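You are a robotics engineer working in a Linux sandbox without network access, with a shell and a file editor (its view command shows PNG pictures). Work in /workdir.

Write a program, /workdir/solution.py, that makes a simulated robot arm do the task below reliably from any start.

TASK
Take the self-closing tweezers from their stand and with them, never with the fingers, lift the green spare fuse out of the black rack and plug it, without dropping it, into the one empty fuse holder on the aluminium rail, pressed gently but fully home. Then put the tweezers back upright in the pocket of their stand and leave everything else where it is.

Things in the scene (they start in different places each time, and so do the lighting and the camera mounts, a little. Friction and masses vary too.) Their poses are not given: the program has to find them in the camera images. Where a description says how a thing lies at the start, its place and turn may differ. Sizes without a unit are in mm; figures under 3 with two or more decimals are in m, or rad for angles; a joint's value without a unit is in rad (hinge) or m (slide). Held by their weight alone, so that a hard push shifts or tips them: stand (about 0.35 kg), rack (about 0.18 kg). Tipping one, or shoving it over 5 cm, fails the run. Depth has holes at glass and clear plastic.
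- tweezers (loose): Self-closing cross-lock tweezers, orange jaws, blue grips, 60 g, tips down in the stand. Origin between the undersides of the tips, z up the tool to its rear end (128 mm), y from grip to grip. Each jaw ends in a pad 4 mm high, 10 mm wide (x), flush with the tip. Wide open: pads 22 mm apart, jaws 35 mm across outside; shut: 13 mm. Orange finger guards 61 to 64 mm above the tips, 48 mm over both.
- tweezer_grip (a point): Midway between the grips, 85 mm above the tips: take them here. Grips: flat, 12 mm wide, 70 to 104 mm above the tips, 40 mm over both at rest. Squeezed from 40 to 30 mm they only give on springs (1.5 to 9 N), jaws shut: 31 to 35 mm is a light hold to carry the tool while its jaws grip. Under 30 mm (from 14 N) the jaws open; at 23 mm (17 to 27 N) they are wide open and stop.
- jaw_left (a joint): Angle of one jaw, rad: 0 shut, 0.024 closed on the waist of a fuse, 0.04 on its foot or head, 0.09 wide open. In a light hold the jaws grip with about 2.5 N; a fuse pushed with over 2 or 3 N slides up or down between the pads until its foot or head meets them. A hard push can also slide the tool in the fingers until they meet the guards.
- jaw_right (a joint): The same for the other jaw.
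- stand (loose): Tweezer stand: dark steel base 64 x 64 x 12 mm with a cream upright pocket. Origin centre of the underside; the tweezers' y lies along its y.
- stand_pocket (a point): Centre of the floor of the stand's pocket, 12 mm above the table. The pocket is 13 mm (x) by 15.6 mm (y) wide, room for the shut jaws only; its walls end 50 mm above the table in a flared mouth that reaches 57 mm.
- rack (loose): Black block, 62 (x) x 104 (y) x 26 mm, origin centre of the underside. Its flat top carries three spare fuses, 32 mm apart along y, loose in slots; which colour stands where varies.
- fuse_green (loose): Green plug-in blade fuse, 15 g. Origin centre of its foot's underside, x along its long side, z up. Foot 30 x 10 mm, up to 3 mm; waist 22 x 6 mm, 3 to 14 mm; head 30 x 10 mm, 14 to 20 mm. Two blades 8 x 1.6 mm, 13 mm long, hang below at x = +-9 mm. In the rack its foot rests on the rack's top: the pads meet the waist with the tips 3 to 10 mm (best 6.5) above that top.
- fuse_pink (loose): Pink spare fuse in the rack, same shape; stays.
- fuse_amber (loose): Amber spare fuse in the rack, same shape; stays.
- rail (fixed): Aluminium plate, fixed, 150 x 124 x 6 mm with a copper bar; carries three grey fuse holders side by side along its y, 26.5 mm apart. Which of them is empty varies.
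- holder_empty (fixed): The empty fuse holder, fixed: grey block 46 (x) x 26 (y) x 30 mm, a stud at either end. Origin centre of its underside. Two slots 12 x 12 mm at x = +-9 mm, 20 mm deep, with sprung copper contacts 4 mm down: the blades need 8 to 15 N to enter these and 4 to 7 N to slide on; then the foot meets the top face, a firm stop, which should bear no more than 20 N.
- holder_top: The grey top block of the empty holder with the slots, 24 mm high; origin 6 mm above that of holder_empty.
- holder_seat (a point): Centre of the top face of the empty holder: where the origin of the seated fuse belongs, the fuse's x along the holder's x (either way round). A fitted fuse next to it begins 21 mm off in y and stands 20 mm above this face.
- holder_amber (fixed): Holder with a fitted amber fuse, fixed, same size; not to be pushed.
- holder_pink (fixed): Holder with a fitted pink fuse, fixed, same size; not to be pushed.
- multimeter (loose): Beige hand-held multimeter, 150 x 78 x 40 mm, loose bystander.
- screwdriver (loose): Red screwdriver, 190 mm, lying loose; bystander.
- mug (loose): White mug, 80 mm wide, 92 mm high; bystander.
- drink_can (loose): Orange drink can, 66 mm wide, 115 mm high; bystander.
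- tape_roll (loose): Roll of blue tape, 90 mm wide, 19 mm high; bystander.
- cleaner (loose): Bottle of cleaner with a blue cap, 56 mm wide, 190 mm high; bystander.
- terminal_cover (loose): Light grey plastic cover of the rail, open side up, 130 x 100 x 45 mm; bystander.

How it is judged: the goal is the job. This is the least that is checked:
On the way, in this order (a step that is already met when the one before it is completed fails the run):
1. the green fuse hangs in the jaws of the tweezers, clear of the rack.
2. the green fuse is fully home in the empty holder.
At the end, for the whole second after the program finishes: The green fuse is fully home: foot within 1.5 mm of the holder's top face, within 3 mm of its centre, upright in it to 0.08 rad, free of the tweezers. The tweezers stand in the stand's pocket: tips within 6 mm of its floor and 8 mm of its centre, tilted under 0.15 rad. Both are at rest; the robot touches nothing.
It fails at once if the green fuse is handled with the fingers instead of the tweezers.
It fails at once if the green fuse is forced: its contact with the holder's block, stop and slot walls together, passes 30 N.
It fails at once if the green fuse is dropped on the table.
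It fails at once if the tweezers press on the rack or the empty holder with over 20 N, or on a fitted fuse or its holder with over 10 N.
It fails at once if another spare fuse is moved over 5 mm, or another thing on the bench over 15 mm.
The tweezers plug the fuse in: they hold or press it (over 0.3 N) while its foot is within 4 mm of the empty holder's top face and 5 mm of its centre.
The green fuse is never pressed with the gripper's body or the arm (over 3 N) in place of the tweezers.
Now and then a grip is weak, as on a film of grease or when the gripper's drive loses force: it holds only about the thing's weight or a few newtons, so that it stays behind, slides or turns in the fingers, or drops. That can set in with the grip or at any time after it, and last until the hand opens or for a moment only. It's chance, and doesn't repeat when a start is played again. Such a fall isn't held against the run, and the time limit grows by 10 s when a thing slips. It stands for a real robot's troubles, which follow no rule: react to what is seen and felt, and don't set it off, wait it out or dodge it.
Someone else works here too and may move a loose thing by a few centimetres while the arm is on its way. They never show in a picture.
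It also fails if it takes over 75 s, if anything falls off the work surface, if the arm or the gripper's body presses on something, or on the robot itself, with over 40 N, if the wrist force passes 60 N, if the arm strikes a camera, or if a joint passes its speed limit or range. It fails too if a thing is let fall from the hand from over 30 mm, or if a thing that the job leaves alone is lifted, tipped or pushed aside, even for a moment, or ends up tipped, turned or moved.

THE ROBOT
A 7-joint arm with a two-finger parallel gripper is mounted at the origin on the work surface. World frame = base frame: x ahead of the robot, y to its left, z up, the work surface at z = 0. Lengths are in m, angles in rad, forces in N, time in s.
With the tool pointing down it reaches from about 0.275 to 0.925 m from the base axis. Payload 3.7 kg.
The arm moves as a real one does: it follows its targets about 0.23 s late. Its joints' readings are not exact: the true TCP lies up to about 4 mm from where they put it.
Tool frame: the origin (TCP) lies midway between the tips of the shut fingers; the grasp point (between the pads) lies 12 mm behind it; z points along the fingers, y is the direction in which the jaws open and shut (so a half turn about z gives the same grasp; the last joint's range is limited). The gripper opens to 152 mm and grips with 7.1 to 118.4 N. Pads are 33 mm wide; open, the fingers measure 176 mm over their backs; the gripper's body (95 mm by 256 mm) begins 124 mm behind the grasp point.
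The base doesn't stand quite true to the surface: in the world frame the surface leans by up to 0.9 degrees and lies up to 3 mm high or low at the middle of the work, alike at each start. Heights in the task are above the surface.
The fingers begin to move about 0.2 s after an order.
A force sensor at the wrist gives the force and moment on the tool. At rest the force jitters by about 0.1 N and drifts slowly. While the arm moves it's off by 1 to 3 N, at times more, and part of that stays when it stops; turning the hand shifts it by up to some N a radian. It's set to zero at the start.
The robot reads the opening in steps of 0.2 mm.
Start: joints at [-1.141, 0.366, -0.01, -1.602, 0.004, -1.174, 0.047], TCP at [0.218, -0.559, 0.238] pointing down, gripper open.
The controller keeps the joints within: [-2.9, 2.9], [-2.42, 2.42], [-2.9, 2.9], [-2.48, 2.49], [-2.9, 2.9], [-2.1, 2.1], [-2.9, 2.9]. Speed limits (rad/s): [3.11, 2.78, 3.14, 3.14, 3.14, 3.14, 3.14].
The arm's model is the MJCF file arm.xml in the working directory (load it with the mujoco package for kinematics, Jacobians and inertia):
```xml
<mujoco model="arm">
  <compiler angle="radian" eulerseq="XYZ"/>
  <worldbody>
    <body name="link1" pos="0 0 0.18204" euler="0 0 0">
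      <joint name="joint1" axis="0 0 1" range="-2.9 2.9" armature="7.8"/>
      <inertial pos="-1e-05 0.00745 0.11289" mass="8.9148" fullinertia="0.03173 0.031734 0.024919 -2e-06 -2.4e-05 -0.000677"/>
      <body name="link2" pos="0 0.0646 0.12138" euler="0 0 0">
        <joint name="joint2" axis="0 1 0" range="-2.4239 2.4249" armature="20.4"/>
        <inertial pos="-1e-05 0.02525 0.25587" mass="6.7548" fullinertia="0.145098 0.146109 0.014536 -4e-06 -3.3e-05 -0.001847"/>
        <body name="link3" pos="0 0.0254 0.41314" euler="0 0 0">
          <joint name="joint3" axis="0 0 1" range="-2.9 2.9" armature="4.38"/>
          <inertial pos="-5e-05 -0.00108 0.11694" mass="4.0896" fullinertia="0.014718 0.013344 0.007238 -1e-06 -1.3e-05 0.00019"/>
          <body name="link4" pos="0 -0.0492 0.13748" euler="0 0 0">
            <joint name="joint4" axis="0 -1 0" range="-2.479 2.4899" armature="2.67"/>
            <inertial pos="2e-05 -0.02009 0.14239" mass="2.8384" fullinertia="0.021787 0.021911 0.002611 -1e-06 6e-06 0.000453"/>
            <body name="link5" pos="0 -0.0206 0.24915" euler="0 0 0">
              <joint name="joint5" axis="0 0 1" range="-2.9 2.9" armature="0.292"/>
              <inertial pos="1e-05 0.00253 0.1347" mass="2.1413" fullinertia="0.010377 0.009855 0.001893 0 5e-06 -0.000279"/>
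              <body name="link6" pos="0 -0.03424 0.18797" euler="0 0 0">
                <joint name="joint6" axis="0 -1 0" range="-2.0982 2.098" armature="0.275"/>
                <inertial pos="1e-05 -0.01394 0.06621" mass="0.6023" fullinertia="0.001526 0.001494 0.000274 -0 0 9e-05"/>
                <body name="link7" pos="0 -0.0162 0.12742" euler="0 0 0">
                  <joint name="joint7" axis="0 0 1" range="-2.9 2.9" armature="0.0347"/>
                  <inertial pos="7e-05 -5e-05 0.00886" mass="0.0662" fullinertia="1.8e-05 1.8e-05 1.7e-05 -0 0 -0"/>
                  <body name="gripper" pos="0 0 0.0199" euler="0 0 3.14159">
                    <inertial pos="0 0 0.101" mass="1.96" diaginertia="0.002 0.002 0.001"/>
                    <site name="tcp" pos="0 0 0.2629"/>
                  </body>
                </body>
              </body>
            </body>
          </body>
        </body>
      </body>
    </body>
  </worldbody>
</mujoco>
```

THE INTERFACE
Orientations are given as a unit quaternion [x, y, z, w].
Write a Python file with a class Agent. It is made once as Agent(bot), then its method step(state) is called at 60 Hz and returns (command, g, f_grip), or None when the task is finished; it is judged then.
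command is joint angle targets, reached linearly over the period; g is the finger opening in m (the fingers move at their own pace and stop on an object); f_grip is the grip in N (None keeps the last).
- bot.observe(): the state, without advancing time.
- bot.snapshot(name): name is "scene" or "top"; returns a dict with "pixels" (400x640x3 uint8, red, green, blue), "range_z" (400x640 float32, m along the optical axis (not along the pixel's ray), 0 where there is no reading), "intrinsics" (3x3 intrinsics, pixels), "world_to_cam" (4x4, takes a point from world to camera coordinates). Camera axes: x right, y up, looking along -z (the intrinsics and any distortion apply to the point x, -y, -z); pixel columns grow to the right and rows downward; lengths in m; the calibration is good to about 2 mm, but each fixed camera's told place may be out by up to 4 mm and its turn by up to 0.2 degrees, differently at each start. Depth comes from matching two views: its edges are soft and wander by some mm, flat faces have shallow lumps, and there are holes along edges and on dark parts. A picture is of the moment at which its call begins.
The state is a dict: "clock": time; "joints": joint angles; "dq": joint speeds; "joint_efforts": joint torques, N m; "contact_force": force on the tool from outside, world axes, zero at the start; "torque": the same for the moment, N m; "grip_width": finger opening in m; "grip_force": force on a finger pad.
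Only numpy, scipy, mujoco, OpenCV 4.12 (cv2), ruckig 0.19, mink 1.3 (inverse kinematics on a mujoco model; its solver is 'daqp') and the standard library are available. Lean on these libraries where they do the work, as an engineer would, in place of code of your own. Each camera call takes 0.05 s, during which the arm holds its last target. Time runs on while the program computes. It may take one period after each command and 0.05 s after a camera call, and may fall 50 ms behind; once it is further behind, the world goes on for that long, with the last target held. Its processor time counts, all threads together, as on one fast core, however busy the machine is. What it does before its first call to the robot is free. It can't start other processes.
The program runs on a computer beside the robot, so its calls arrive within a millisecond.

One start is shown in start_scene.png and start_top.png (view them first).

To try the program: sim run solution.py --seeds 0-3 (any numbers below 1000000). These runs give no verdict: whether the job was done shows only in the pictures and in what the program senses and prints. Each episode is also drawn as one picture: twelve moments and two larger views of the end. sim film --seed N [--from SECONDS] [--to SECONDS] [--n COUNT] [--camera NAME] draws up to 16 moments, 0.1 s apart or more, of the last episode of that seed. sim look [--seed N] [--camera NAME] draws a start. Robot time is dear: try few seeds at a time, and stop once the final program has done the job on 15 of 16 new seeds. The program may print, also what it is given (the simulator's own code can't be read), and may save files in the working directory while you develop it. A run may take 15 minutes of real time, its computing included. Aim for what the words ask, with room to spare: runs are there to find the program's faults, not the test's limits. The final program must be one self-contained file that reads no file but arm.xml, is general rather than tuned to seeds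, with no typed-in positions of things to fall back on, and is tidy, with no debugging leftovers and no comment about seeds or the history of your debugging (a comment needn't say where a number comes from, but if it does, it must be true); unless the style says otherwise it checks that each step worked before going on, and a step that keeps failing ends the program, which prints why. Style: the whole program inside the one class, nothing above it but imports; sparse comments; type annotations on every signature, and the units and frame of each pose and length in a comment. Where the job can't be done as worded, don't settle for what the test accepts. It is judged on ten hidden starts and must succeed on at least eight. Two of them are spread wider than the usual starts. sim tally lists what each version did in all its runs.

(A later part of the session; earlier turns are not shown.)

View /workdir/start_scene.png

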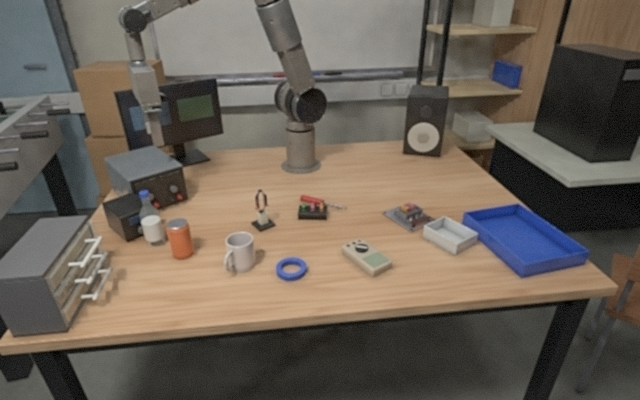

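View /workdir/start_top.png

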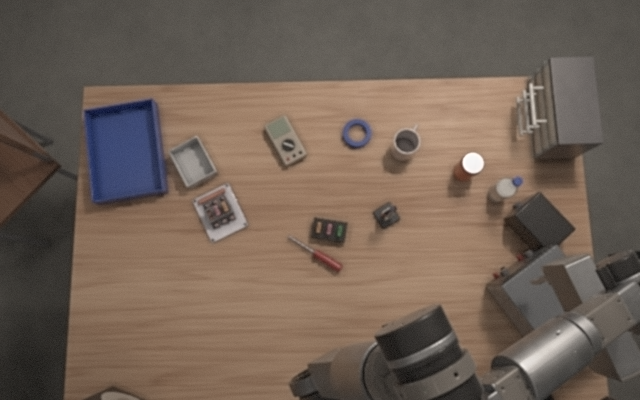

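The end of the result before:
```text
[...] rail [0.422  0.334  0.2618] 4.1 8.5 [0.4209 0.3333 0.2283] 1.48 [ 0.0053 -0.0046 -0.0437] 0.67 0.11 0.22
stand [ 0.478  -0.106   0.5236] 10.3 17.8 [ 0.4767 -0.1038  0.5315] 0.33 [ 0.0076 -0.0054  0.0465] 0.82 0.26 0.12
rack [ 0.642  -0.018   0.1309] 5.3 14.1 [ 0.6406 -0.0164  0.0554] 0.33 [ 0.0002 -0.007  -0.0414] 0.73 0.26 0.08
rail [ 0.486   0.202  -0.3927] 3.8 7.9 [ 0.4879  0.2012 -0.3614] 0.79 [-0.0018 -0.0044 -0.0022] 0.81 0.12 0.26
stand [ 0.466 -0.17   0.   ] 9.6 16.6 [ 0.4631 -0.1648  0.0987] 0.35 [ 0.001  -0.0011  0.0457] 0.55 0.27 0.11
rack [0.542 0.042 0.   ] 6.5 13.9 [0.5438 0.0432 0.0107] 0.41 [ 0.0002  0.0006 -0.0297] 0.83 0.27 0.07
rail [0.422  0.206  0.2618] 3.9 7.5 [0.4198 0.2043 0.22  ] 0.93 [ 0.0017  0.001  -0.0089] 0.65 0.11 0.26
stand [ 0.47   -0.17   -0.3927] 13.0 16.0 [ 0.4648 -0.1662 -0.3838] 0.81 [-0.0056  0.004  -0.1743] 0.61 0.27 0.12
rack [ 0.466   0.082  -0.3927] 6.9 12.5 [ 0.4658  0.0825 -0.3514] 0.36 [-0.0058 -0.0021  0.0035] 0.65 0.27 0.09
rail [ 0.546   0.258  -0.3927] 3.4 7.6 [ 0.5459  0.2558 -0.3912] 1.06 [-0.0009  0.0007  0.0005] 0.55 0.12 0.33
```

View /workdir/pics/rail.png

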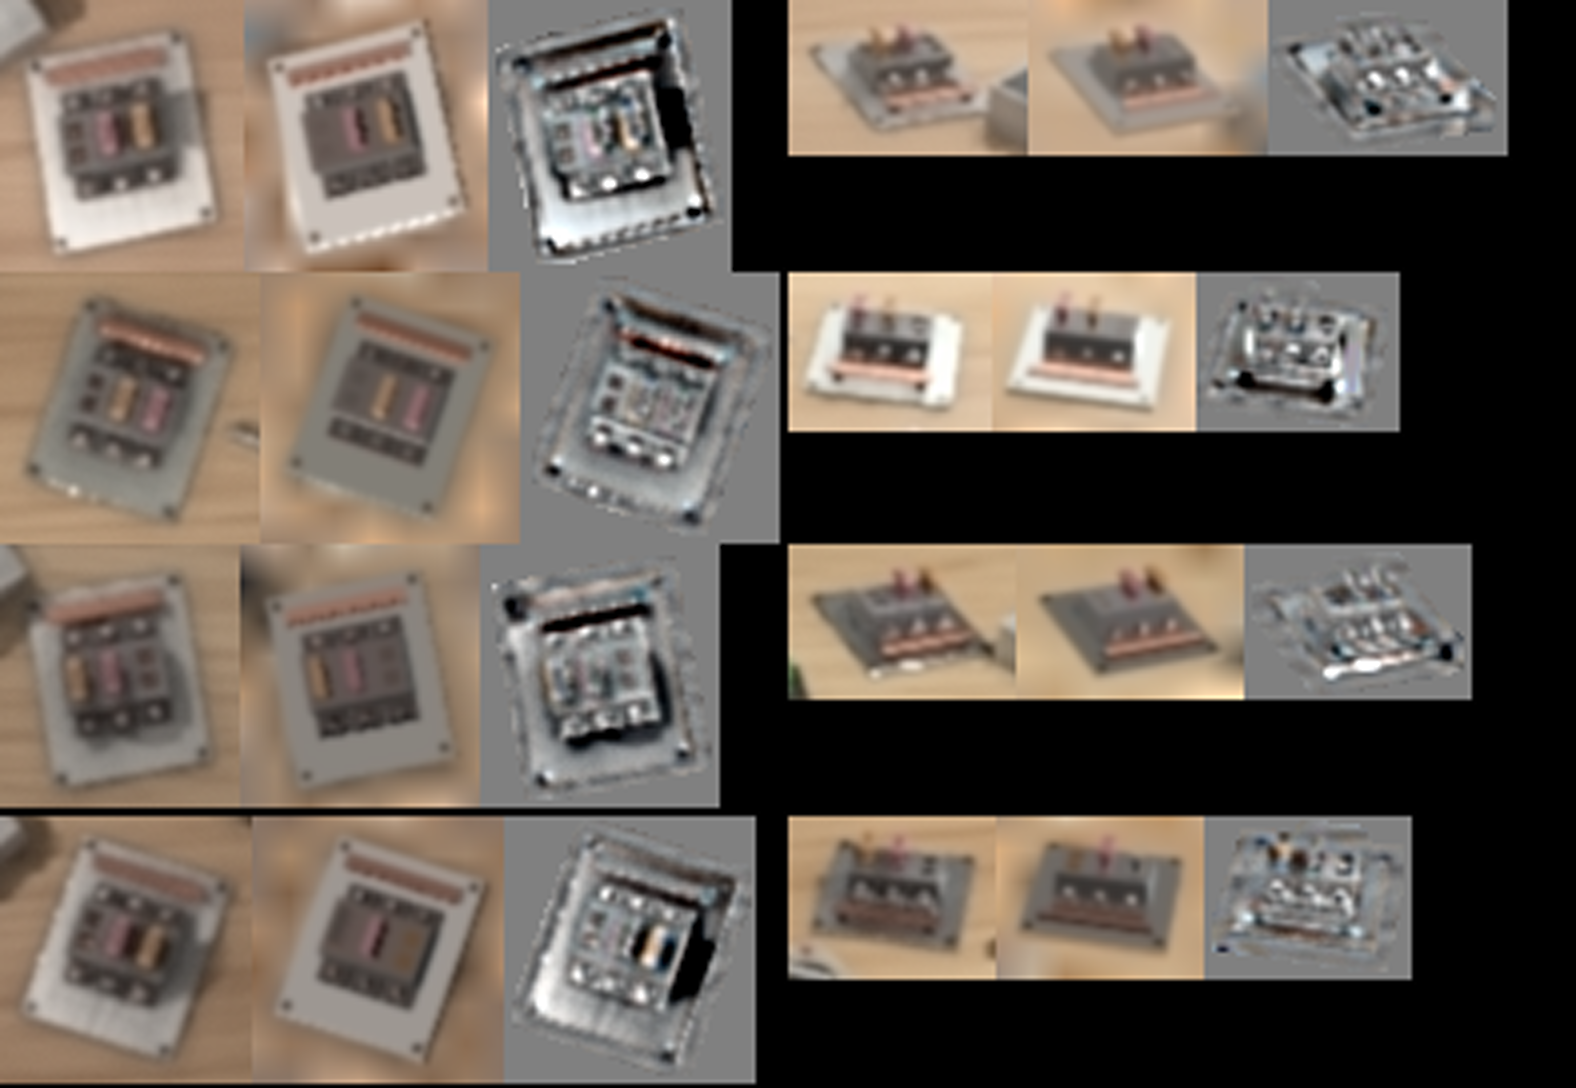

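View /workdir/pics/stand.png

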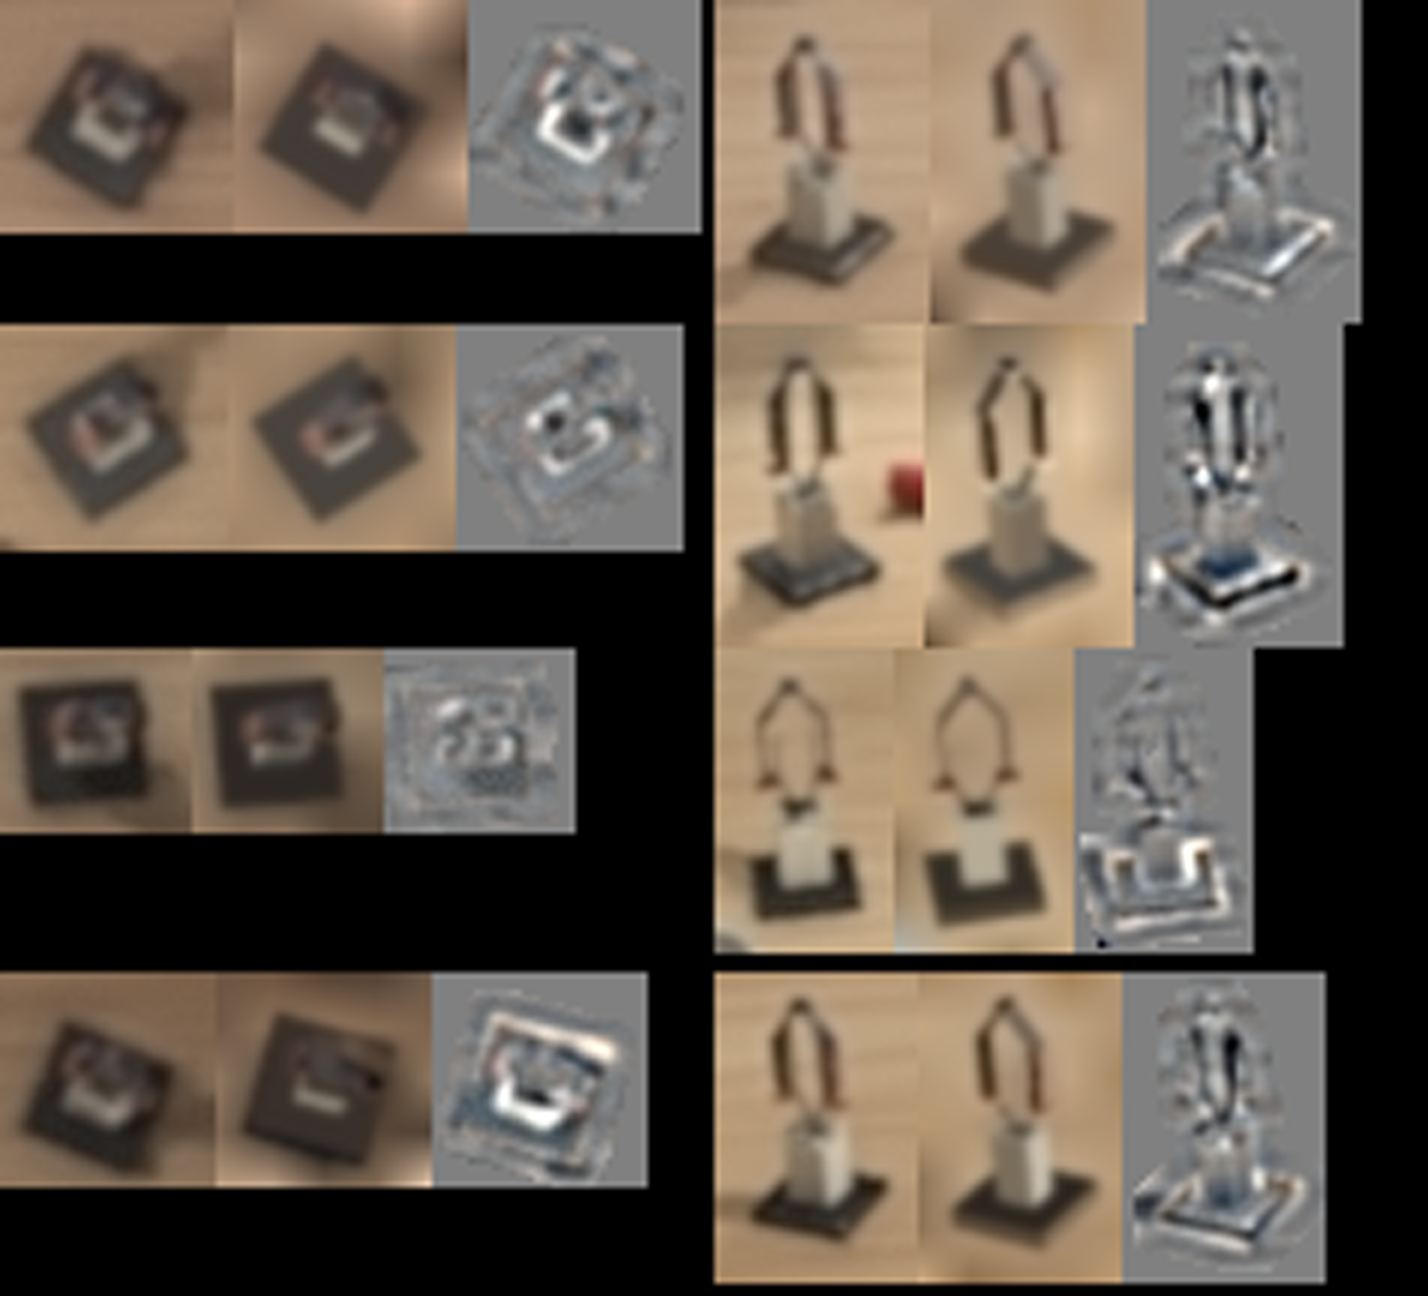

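```bash
cd /workdir; cat > dev/t2.py <<'E'
import sys,glob,pickle,time;sys.path.insert(0,'dev')
from vis import *
np.set_printoptions(precision=4,suppress=True,linewidth=200)
s=Vis();F=[f for f in pickle.load(open('data/fits.pkl','rb')) if f[0]=='rack']
parts=s._rack();B=lambda x:s._placed(parts,s._pose(x[0],x[1],0,x[2]))
def ev(dbg=None):
    r=[]
    for n,em,top,sc,x1,x2 in F:
        a=s.fit(top,B,x1,[.001,.001,.02],blurs=(0,)*4,dbg=dbg);b=s.fit(sc,B,x2,[.0015,.001,.03],blurs=(0,)*6,dbg=dbg);r.append([a[1],b[1]])
    return np.mean(r,0)
for g in(1,1.5,2.2):
  for b in(.5,.65,.8,.95):
    s.GAMMA=g;s.BLUR=(b,1.3);print(g,b,ev())
s.GAMMA=1
for c in(.7,1,1.3,1.6,2):
    s.BLUR=(.7,c);print(c,ev())
s.BLUR=(.7,1.2);d=[];ev(d);montage(d,'pics/rack.png',k=6)
E
OMP_NUM_THREADS=1 python dev/t2.py
```

View /workdir/pics/rack.png

```text
1 0.5 [0.4304 0.7809]
1 0.65 [0.3848 0.7159]
1 0.8 [0.3642 0.6725]
1 0.95 [0.3488 0.6428]
1.5 0.5 [0.2871 0.6761]
1.5 0.65 [0.2486 0.6013]
1.5 0.8 [0.2299 0.5561]
1.5 0.95 [0.2172 0.5411]
2.2 0.5 [0.1327 0.4963]
2.2 0.65 [0.1114 0.4303]
2.2 0.8 [0.1013 0.4006]
2.2 0.95 [0.1013 0.3961]
0.7 [0.4014 0.7275]
1 [0.3889 0.71  ]
1.3 [0.3758 0.7005]
1.6 [0.365  0.6859]
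2 [0.3561 0.6807]
```

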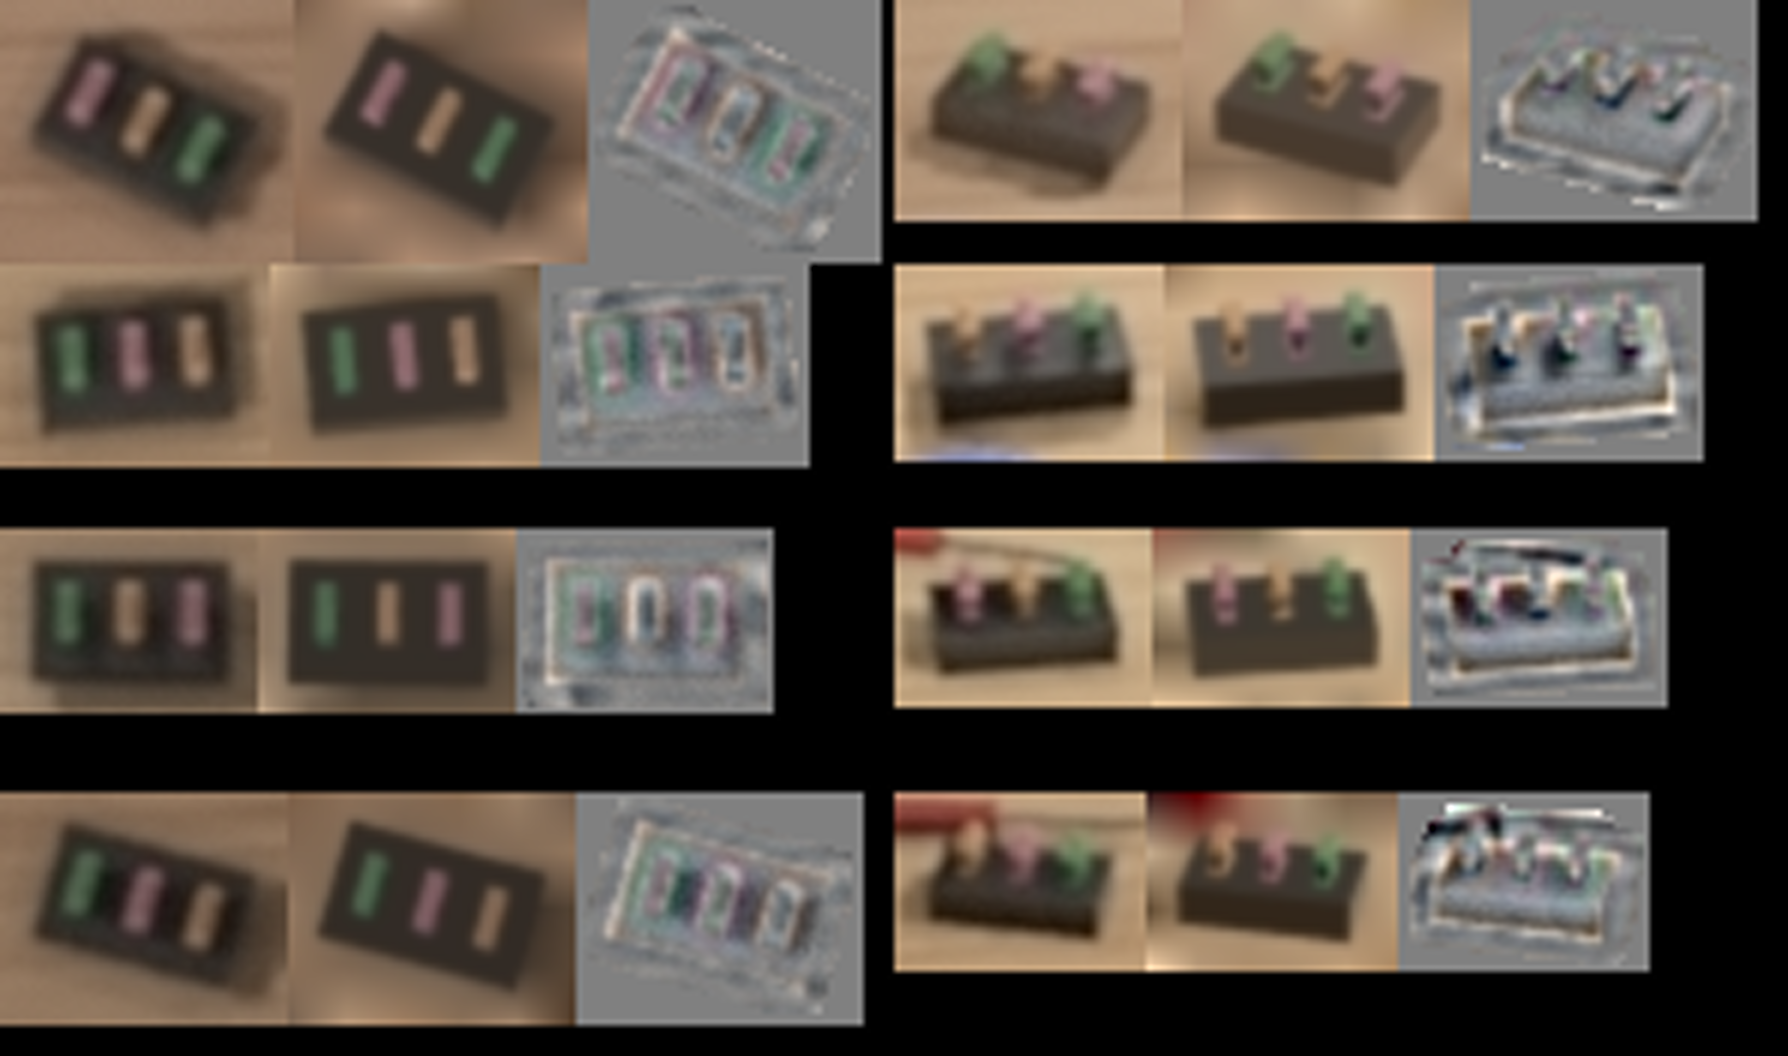

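```bash
cd /workdir; python - <<'E'
s=open('dev/vis.py').read()
a=s.index("        if dbg is not None:");b=s.index("    def detect")
s=s[:a]+'''        M=np.linalg.inv(np.array([[.299,.587,.114],[.5,-.419,-.081],[-.169,-.331,.5]]))
        P=255*(np.clip(np.array(pred).T.reshape(H,W,3)@M.T,0,255)/255)**(1/s.GAMMA);I=v['rgb'][roi]
        if dbg is not None:dbg.append(np.clip(np.hstack([I,P,128+3*(I-P)*near.reshape(H,W,1)]),0,255).astype(np.uint8))
        s.last=(Hs,g)
        return x,float(np.sum(np.log1p(((I-P)**2).mean(-1).ravel()/50)*near)/near.sum()),Hs
'''+s[b:]
open('dev/vis.py','w').write(s)
s=open('dev/t2.py').read()
s=s.replace("(1,1.5,2.2)","(1,1.6,2.2,2.6)").replace("(.5,.65,.8,.95)","(.65,.8,.95,1.1)").replace("s.GAMMA=1\n","s.GAMMA=2.2\n").replace("(.7,1,1.3,1.6,2)","(1,1.3,1.6,2,2.5)").replace("(.7,c)","(.85,c)").replace("(.7,1.2)","(.85,1.6)")
open('dev/t2.py','w').write(s)
E
OMP_NUM_THREADS=1 python dev/t2.py
```

View /workdir/pics/rack.png

```text
1 0.65 [0.376  0.7057]
1 0.8 [0.3554 0.6628]
1 0.95 [0.3407 0.6347]
1 1.1 [0.3386 0.635 ]
1.6 0.65 [0.3528 0.6656]
1.6 0.8 [0.3217 0.611 ]
1.6 0.95 [0.3066 0.5943]
1.6 1.1 [0.3146 0.6108]
2.2 0.65 [0.3432 0.6884]
2.2 0.8 [0.3066 0.6182]
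2.2 0.95 [0.3006 0.5979]
2.2 1.1 [0.3189 0.63  ]
2.6 0.65 [0.3585 0.7484]
2.6 0.8 [0.3168 0.6638]
2.6 0.95 [0.3115 0.6396]
2.6 1.1 [0.3485 0.6835]
1 [0.3075 0.6034]
1.3 [0.2998 0.6017]
1.6 [0.3102 0.6321]
2 [0.3374 0.6733]
2.5 [0.3767 0.7192]
```

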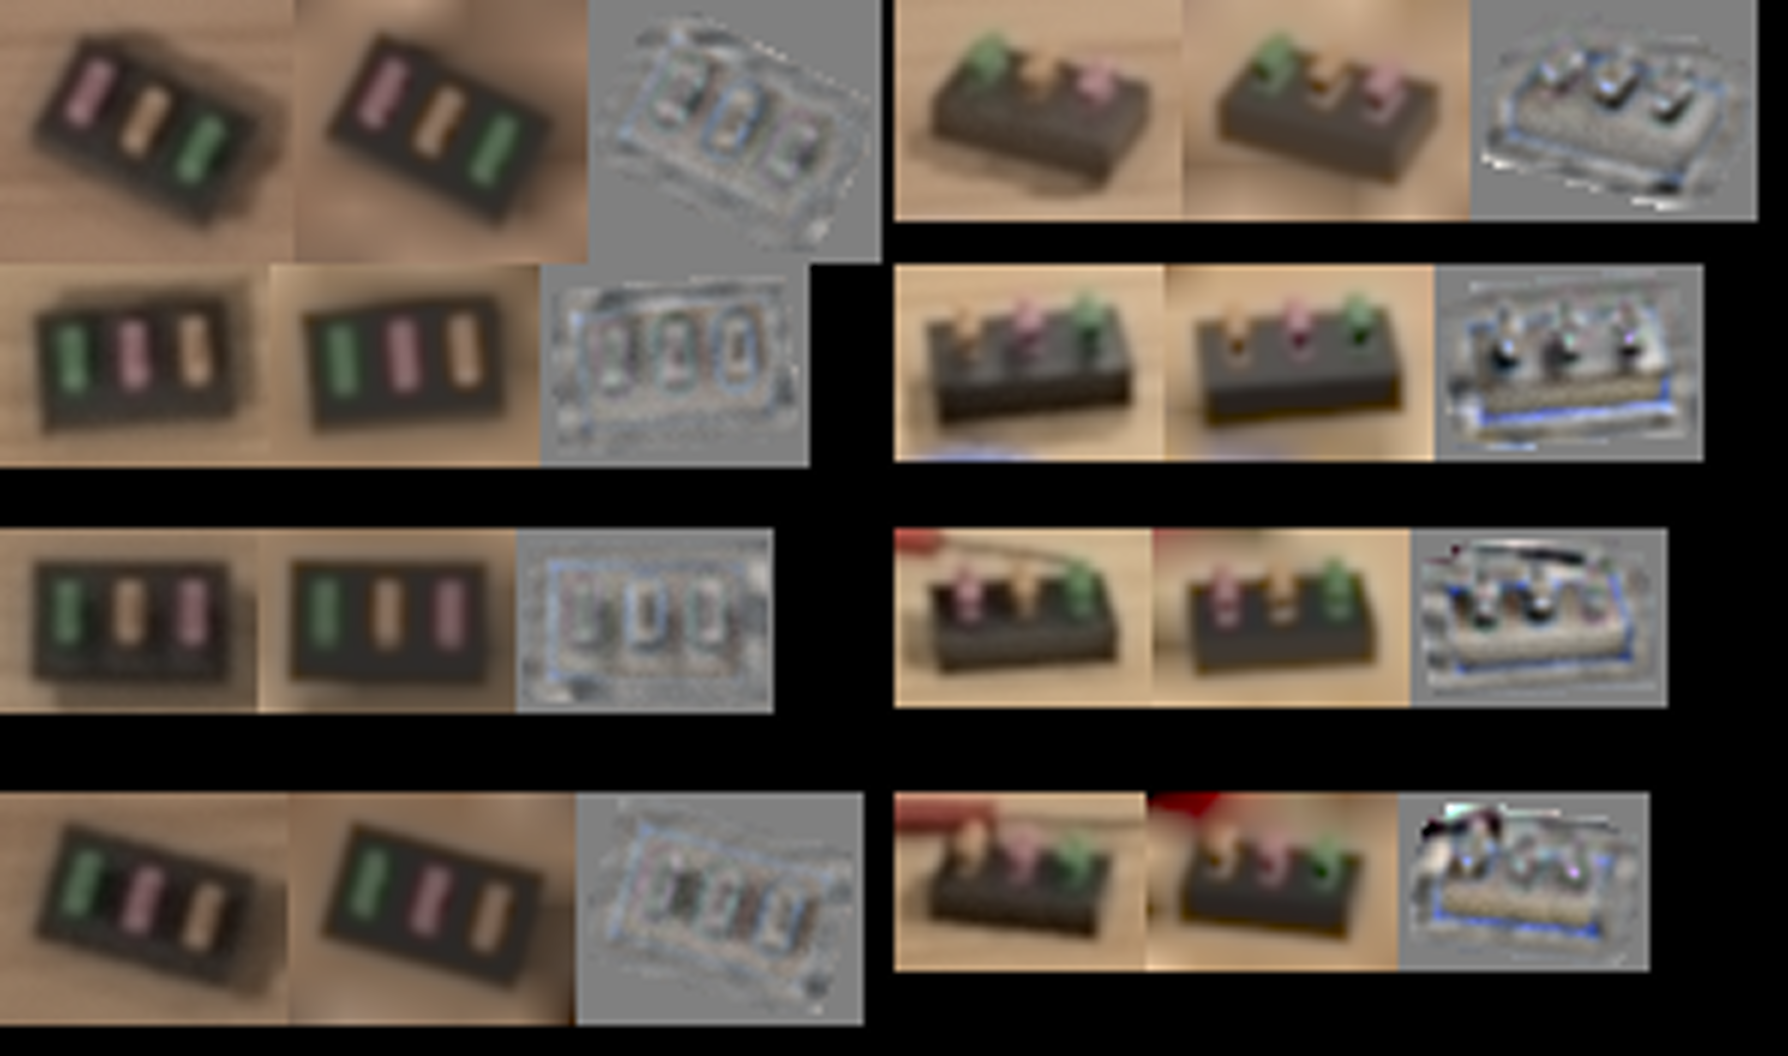

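```bash
cd /workdir; python - <<'E'
s=open('dev/vis.py').read()
s=s.replace("BLUR=(0.85,1.5); GAMMA=1.0","BLUR=(0.92,1.1); GAMMA=2.0")
s=s.replace("G=dict(","G=dict(px=-4.,posty=40.,postw=8.,gy=22.,gl=12.,gt=2.4,ay=14.,bt=3.,")
s=s.replace("b(n,0,y,z,z+3,30,10)","b(n+'f',0,y,z,z+3,30,10)")
s=s.replace("b('plate',0,0,","b('plate',G['px'],0,").replace("i*G['scx'],j","G['px']+i*G['scx'],j")
s=s.replace("G['bz']-3,G['bz'],G['bw'],G['bl'])]","G['bz']-G['bt'],G['bz'],G['bw'],G['bl'])]+[b('post',G['bx'],i*G['posty'],6,G['bz']-G['bt'],G['postw'],G['postw']) for i in(-1,1)]").replace("bx=56.","bx=52.")
s=s.replace("-i*(w-6),62","-i*(w-20+G['ay']),62").replace("i*(w-2),61,64,G['gw'],12)","i*(w+4-G['gl']/2),61,64,G['gw'],G['gl'])").replace("i*(w-1.2),64,i*(w-1.2),104,12,2.4","i*(w-G['gt']/2),64,i*(w-G['gt']/2),104,12,G['gt']")
open('dev/vis.py','w').write(s)
E
cat > dev/t3.py <<'E'
import sys,glob,pickle,time;sys.path.insert(0,'dev')
from vis import *
np.set_printoptions(precision=4,suppress=True,linewidth=200)
s=Vis();F=pickle.load(open('data/fits.pkl','rb'))
def calib(items,keys,name,iters=14):
    g0=np.array([s.G[k] for k in keys]);g=g0.copy()
    for it in range(iters):
        HH=np.eye(len(g))*20;gg=(g0-g)*20;cost=0;dbg=[]
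        for I in items:
            n=len(I['x'])
            def B(x):
                s.G.update(zip(keys,x[n:]));return I['B'](x[:n])
            s.G.update(zip(keys,g))
            I['x'],c,_=s.fit(I['v'],I['B'],I['x'],I['st'],blurs=(1,0,0) if it<2 else(0,0,0),dbg=dbg,**I.get('kw',{}));cost+=c
            s.fit(I['v'],B,np.r_[I['x'],g],np.r_[I['st'],np.ones(len(g))],blurs=(0,0),freeze=True,**I.get('kw',{}));H,b=s.last
            K=H[n:,:n]@np.linalg.inv(H[:n,:n]+np.eye(n));HH+=(H[n:,n:]-K@H[:n,n:])/(c+.2);gg+=(b[n:]-K@b[:n])/(c+.2)
        g=g+np.clip(np.linalg.solve(HH,gg),-1.5,1.5)
    s.G.update(zip(keys,g));print(name,cost/len(items),{k:round(float(a),1) for k,a in zip(keys,g)});montage(dbg,f'pics/{name}.png',k=4 if name=='rail' else 6)
if __name__=='__main__':
  for name,keys in(('rail','px posty postw bt tx tw th sx sw sh bx bw bl bz scx scy'),('stand','pw pl ph gl gt gw armw'),('rack','')):
    items=[]
    for n,em,top,sc,x1,x2 in F:
        if n!=name:continue
        def B(x,em=em):
            p=s._rail(em) if name=='rail' else s._rack() if name=='rack' else s._stand()+s._placed(s._tweezers(),s._pose(0,0,.012,0))
            return s._placed(p,s._pose(x[0],x[1],0,x[2]))
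        items+=[dict(v=top,B=B,x=x1,st=[.001,.001,.02]),dict(v=sc,B=B,x=x2,st=[.0015,.001,.03])]
    calib(items,keys.split(),name,14 if keys else 3)
    for a,b in zip(items[::2],items[1::2]):print(a['x'],(b['x']-a['x'])*[1e3,1e3,1])
E
sed -i 's/margin=4,dbg=None/margin=4,dbg=None,freeze=False/; s/if len(x):x+=/if len(x) and not freeze:x+=/' dev/vis.py
time OMP_NUM_THREADS=1 python dev/t3.py
```

View /workdir/pics/rail.png

View /workdir/pics/stand.png

```text
rail 0.6884201175799897 {'px': -2.3, 'posty': 33.7, 'postw': 11.7, 'bt': 7.1, 'tx': 44.4, 'tw': 28.6, 'th': 15.2, 'sx': 34.9, 'sw': 11.7, 'sh': 28.2, 'bx': 58.0, 'bw': 18.8, 'bl': 95.4, 'bz': 16.4, 'scx': 68.0, 'scy': 55.3}
[0.4169 0.3338 0.1884] [ 8.1452 -4.3697 -0.0083]
[ 0.4884  0.2009 -0.3399] [-2.0424 -4.6844 -0.0188]
[0.4184 0.2047 0.2086] [-1.2886  1.7591 -0.0164]
[ 0.5452  0.2567 -0.3918] [-0.7443 -0.2801  0.0012]
stand 0.38113932909178555 {'pw': 23.2, 'pl': 27.8, 'ph': 56.8, 'gl': 15.7, 'gt': 8.4, 'gw': 13.7, 'armw': 5.8}
[ 0.4793 -0.1616 -0.5646] [ 3.7573 -1.1285  0.0029]
[ 0.4767 -0.1034  0.5333] [ 2.4812 -6.471  -0.0257]
[ 0.4641 -0.1654  0.1094] [-1.5231 -0.014  -0.0054]
[ 0.4601 -0.1617 -0.4837] [-5.4193 -1.2655 -0.0284]
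rack 0.41438413479659203 {}
[ 0.625  -0.0142 -0.5044] [ 2.4631 -2.1407 -0.0071]
[ 0.6406 -0.0161  0.0558] [ 0.3016 -7.5201 -0.0405]
[0.5443 0.0433 0.0103] [-0.3811  0.471  -0.0189]
[ 0.466   0.0819 -0.3499] [-5.026  -1.1989  0.0046]

real	0m43.863s
user	0m42.961s
sys	0m0.880s
```

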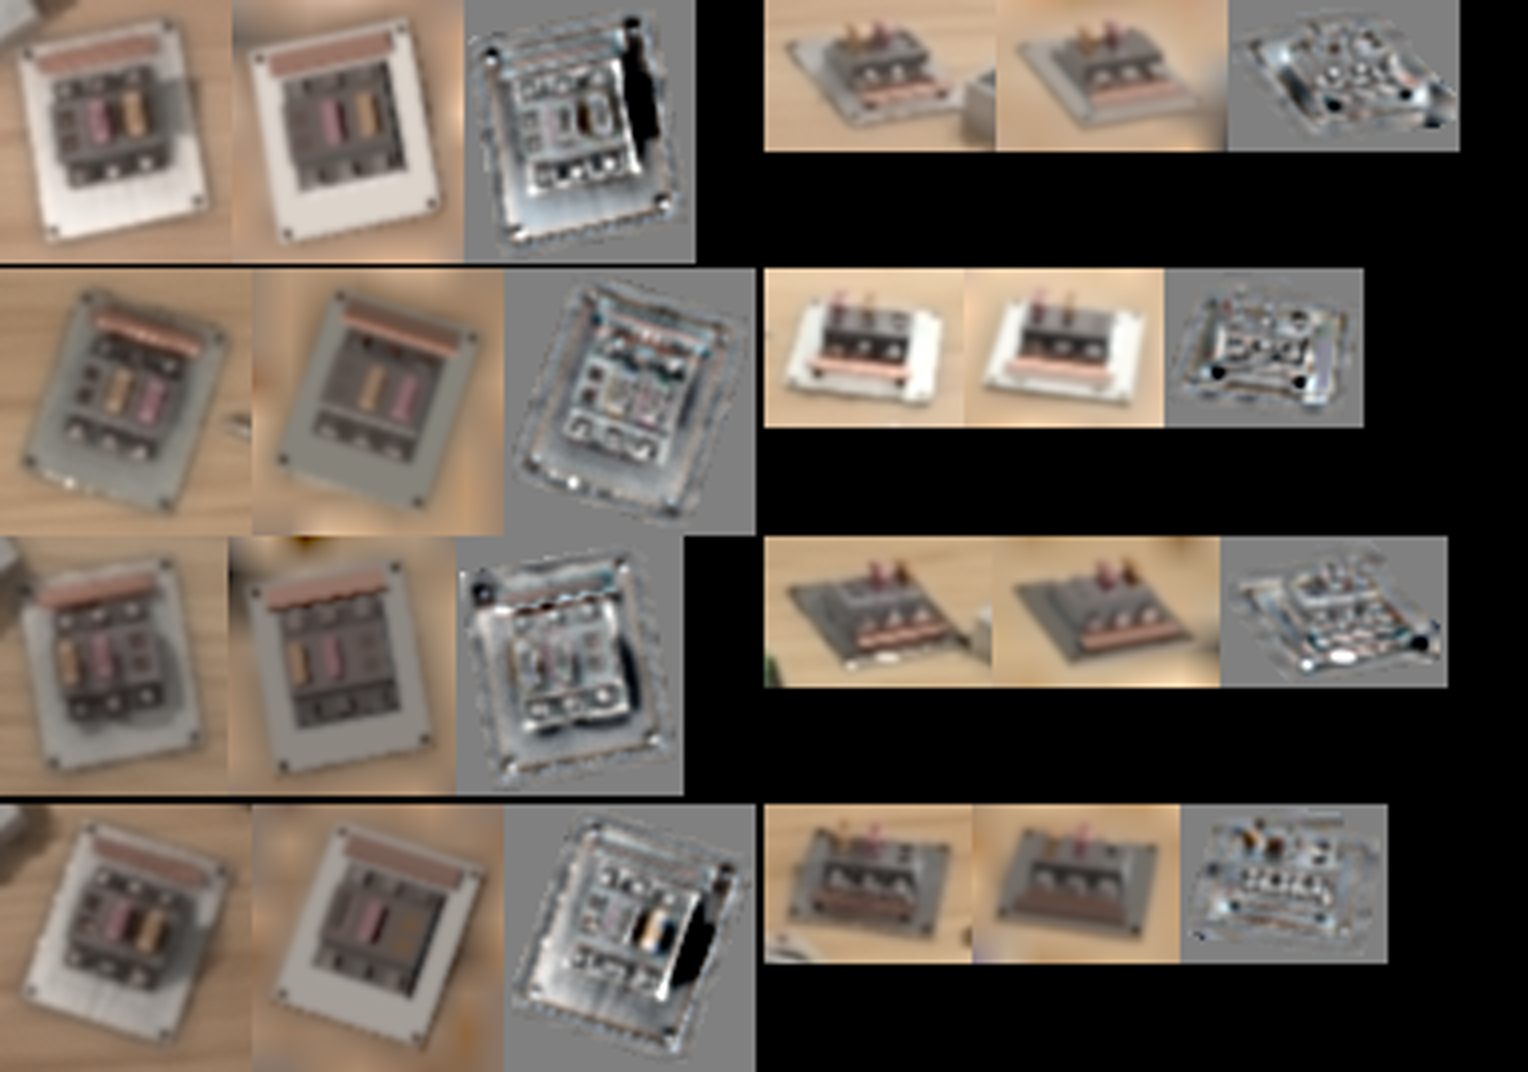

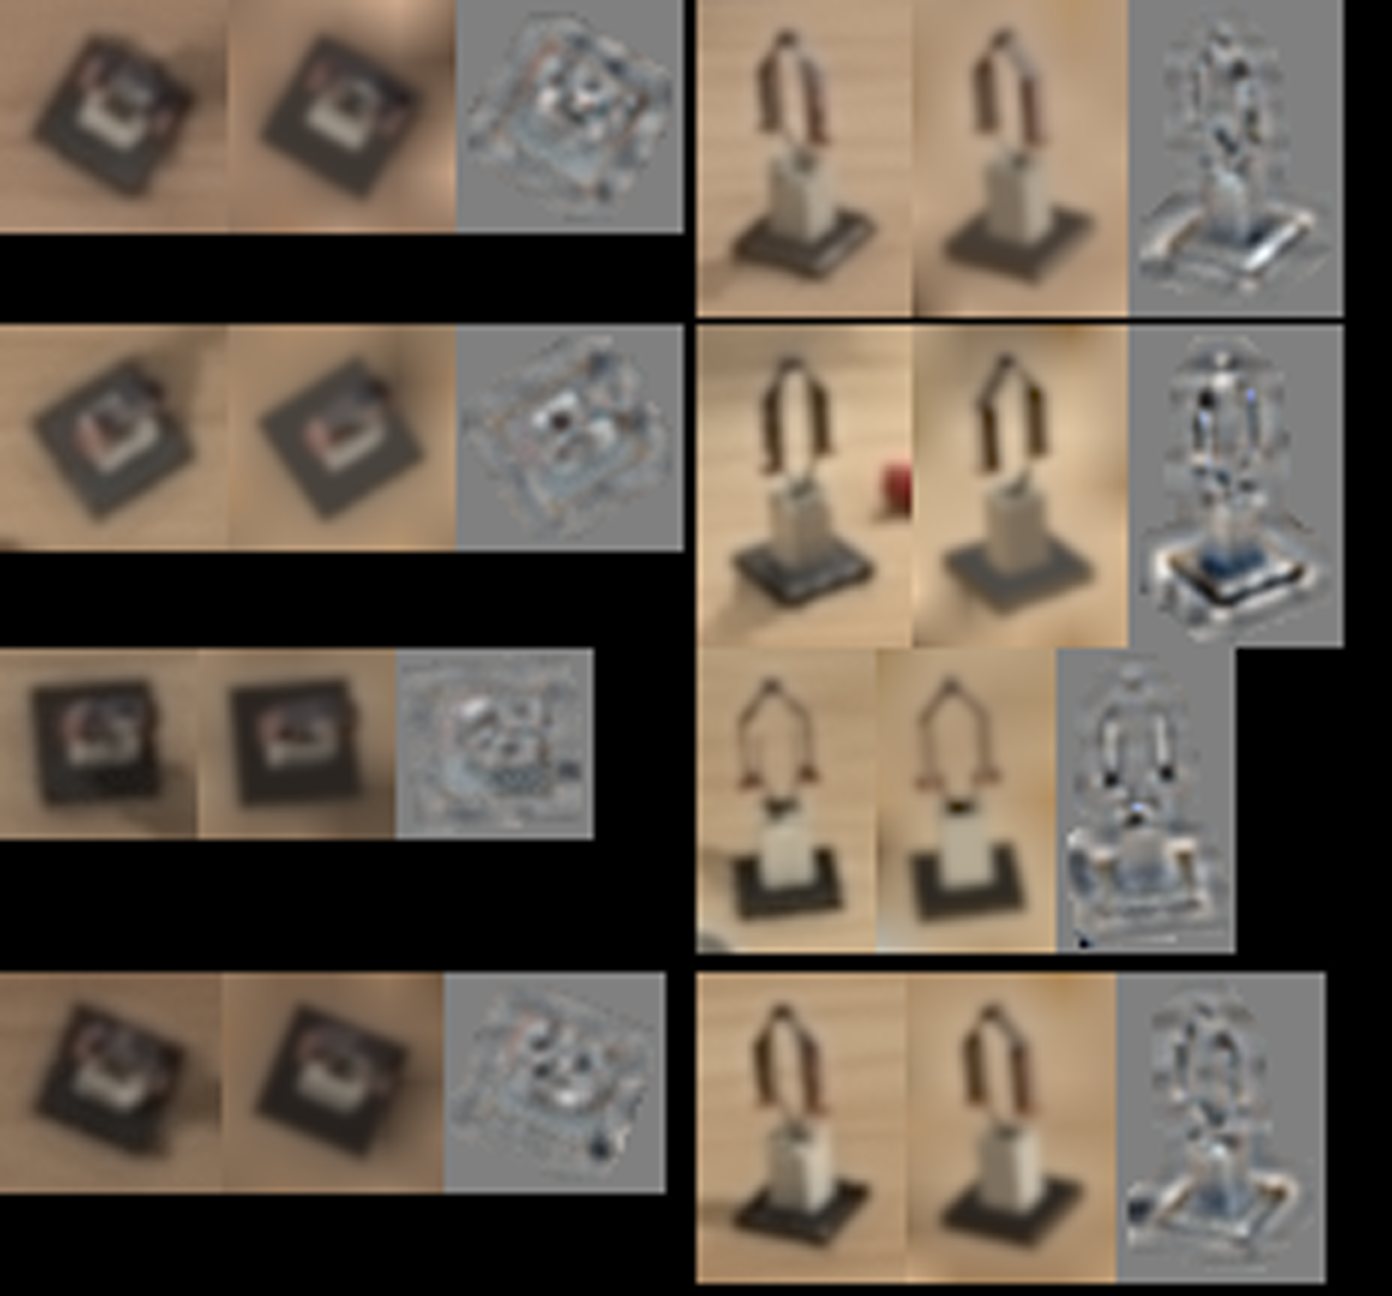

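```bash
cd /workdir; python - <<'E'
s=open('dev/vis.py').read()
s=s.replace("near=cv2.dilate((C[...,0]<1).astype(np.uint8),np.ones((2*margin-1,)*2)).ravel()","near=cv2.dilate((C[...,own[used]].sum(-1)>.3).astype(np.uint8),cv2.getStructuringElement(cv2.MORPH_ELLIPSE,(2*margin-1,)*2)).ravel()")
s=s.replace("        wt=np.ones(H*W,np.float32)\n","        wt=np.ones(H*W,np.float32);own=np.r_[False,np.repeat([focus is None or n.startswith(focus) for n in names],3)]\n")
s=s.replace("pw=22.,pl=25.","pw=23.,pl=27.").replace("gl=12.,gt=2.4","gl=14.,gt=4.")
s=s.replace("wt=(1/(1+e2/(4*np.median(e2[near>0])+25))).astype(np.float32)","wt=(1/np.sqrt(1+e2/(4*np.median(e2[near>0])+25))).astype(np.float32)")
open('dev/vis.py','w').write(s)
E
cat > dev/t4.py <<'E'
import sys;sys.path.insert(0,'dev')
from t3 import *
s.G.update(px=-2,tx=42,sx=33,th=15,sh=26,bx=56,bw=14)
rows=[];dbg=[]
for n,em,top,sc,x1,x2 in F:
    if n!='rail':continue
    B=lambda x:s._placed(s._rail(em),s._pose(x[0],x[1],0,x[2]))
    x1,_,_=s.fit(top,B,x1,[.001,.001,.02],focus=('fuse','slot'),margin=3,blurs=(1,0,0,0,0,0,0),dbg=dbg)
    x2,_,_=s.fit(sc,B,x2,[.0015,.001,.02],focus=('fuse','slot','block'),margin=2,blurs=(1,0,0,0,0,0,0,0),dbg=dbg)
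    print(x1,(x2-x1)*[1e3,1e3,1])
    r=[]
    for z in(.006,.02):
        yy,xx=np.meshgrid(np.arange(80,-80,-1/3),np.arange(90,-90,-1/3));T=s._pose(x1[0],x1[1],0,x1[2])
        uv=s._project(top,np.dstack([xx/1e3,yy/1e3,xx*0+z])@T[:3,:3].T+T[:3,3]).astype(np.float32)
        a=cv2.remap(top['rgb'],uv[...,0],uv[...,1],cv2.INTER_LANCZOS4).clip(0,255).astype(np.uint8)
        a[::30,::6]=255;a[::6,::30]=255;a[270,::2]=0;a[::2,240]=0;r.append(a)
    rows.append(np.vstack(r))
cv2.imwrite('pics/a.png',np.hstack(rows)[...,::-1]);montage(dbg,'pics/rail.png',k=7)
E
OMP_NUM_THREADS=1 python dev/t4.py
```

View /workdir/pics/a.png

View /workdir/pics/rail.png

```text
[0.4185 0.3341 0.1819] [ 5.4413 -4.5351  0.0232]
[ 0.4849  0.202  -0.3584] [ 1.2395 -6.3147  0.0176]
[0.4187 0.2049 0.2081] [7.0713 0.8105 0.0113]
[ 0.547   0.2576 -0.3875] [-3.0834 -1.0787  0.0288]
```

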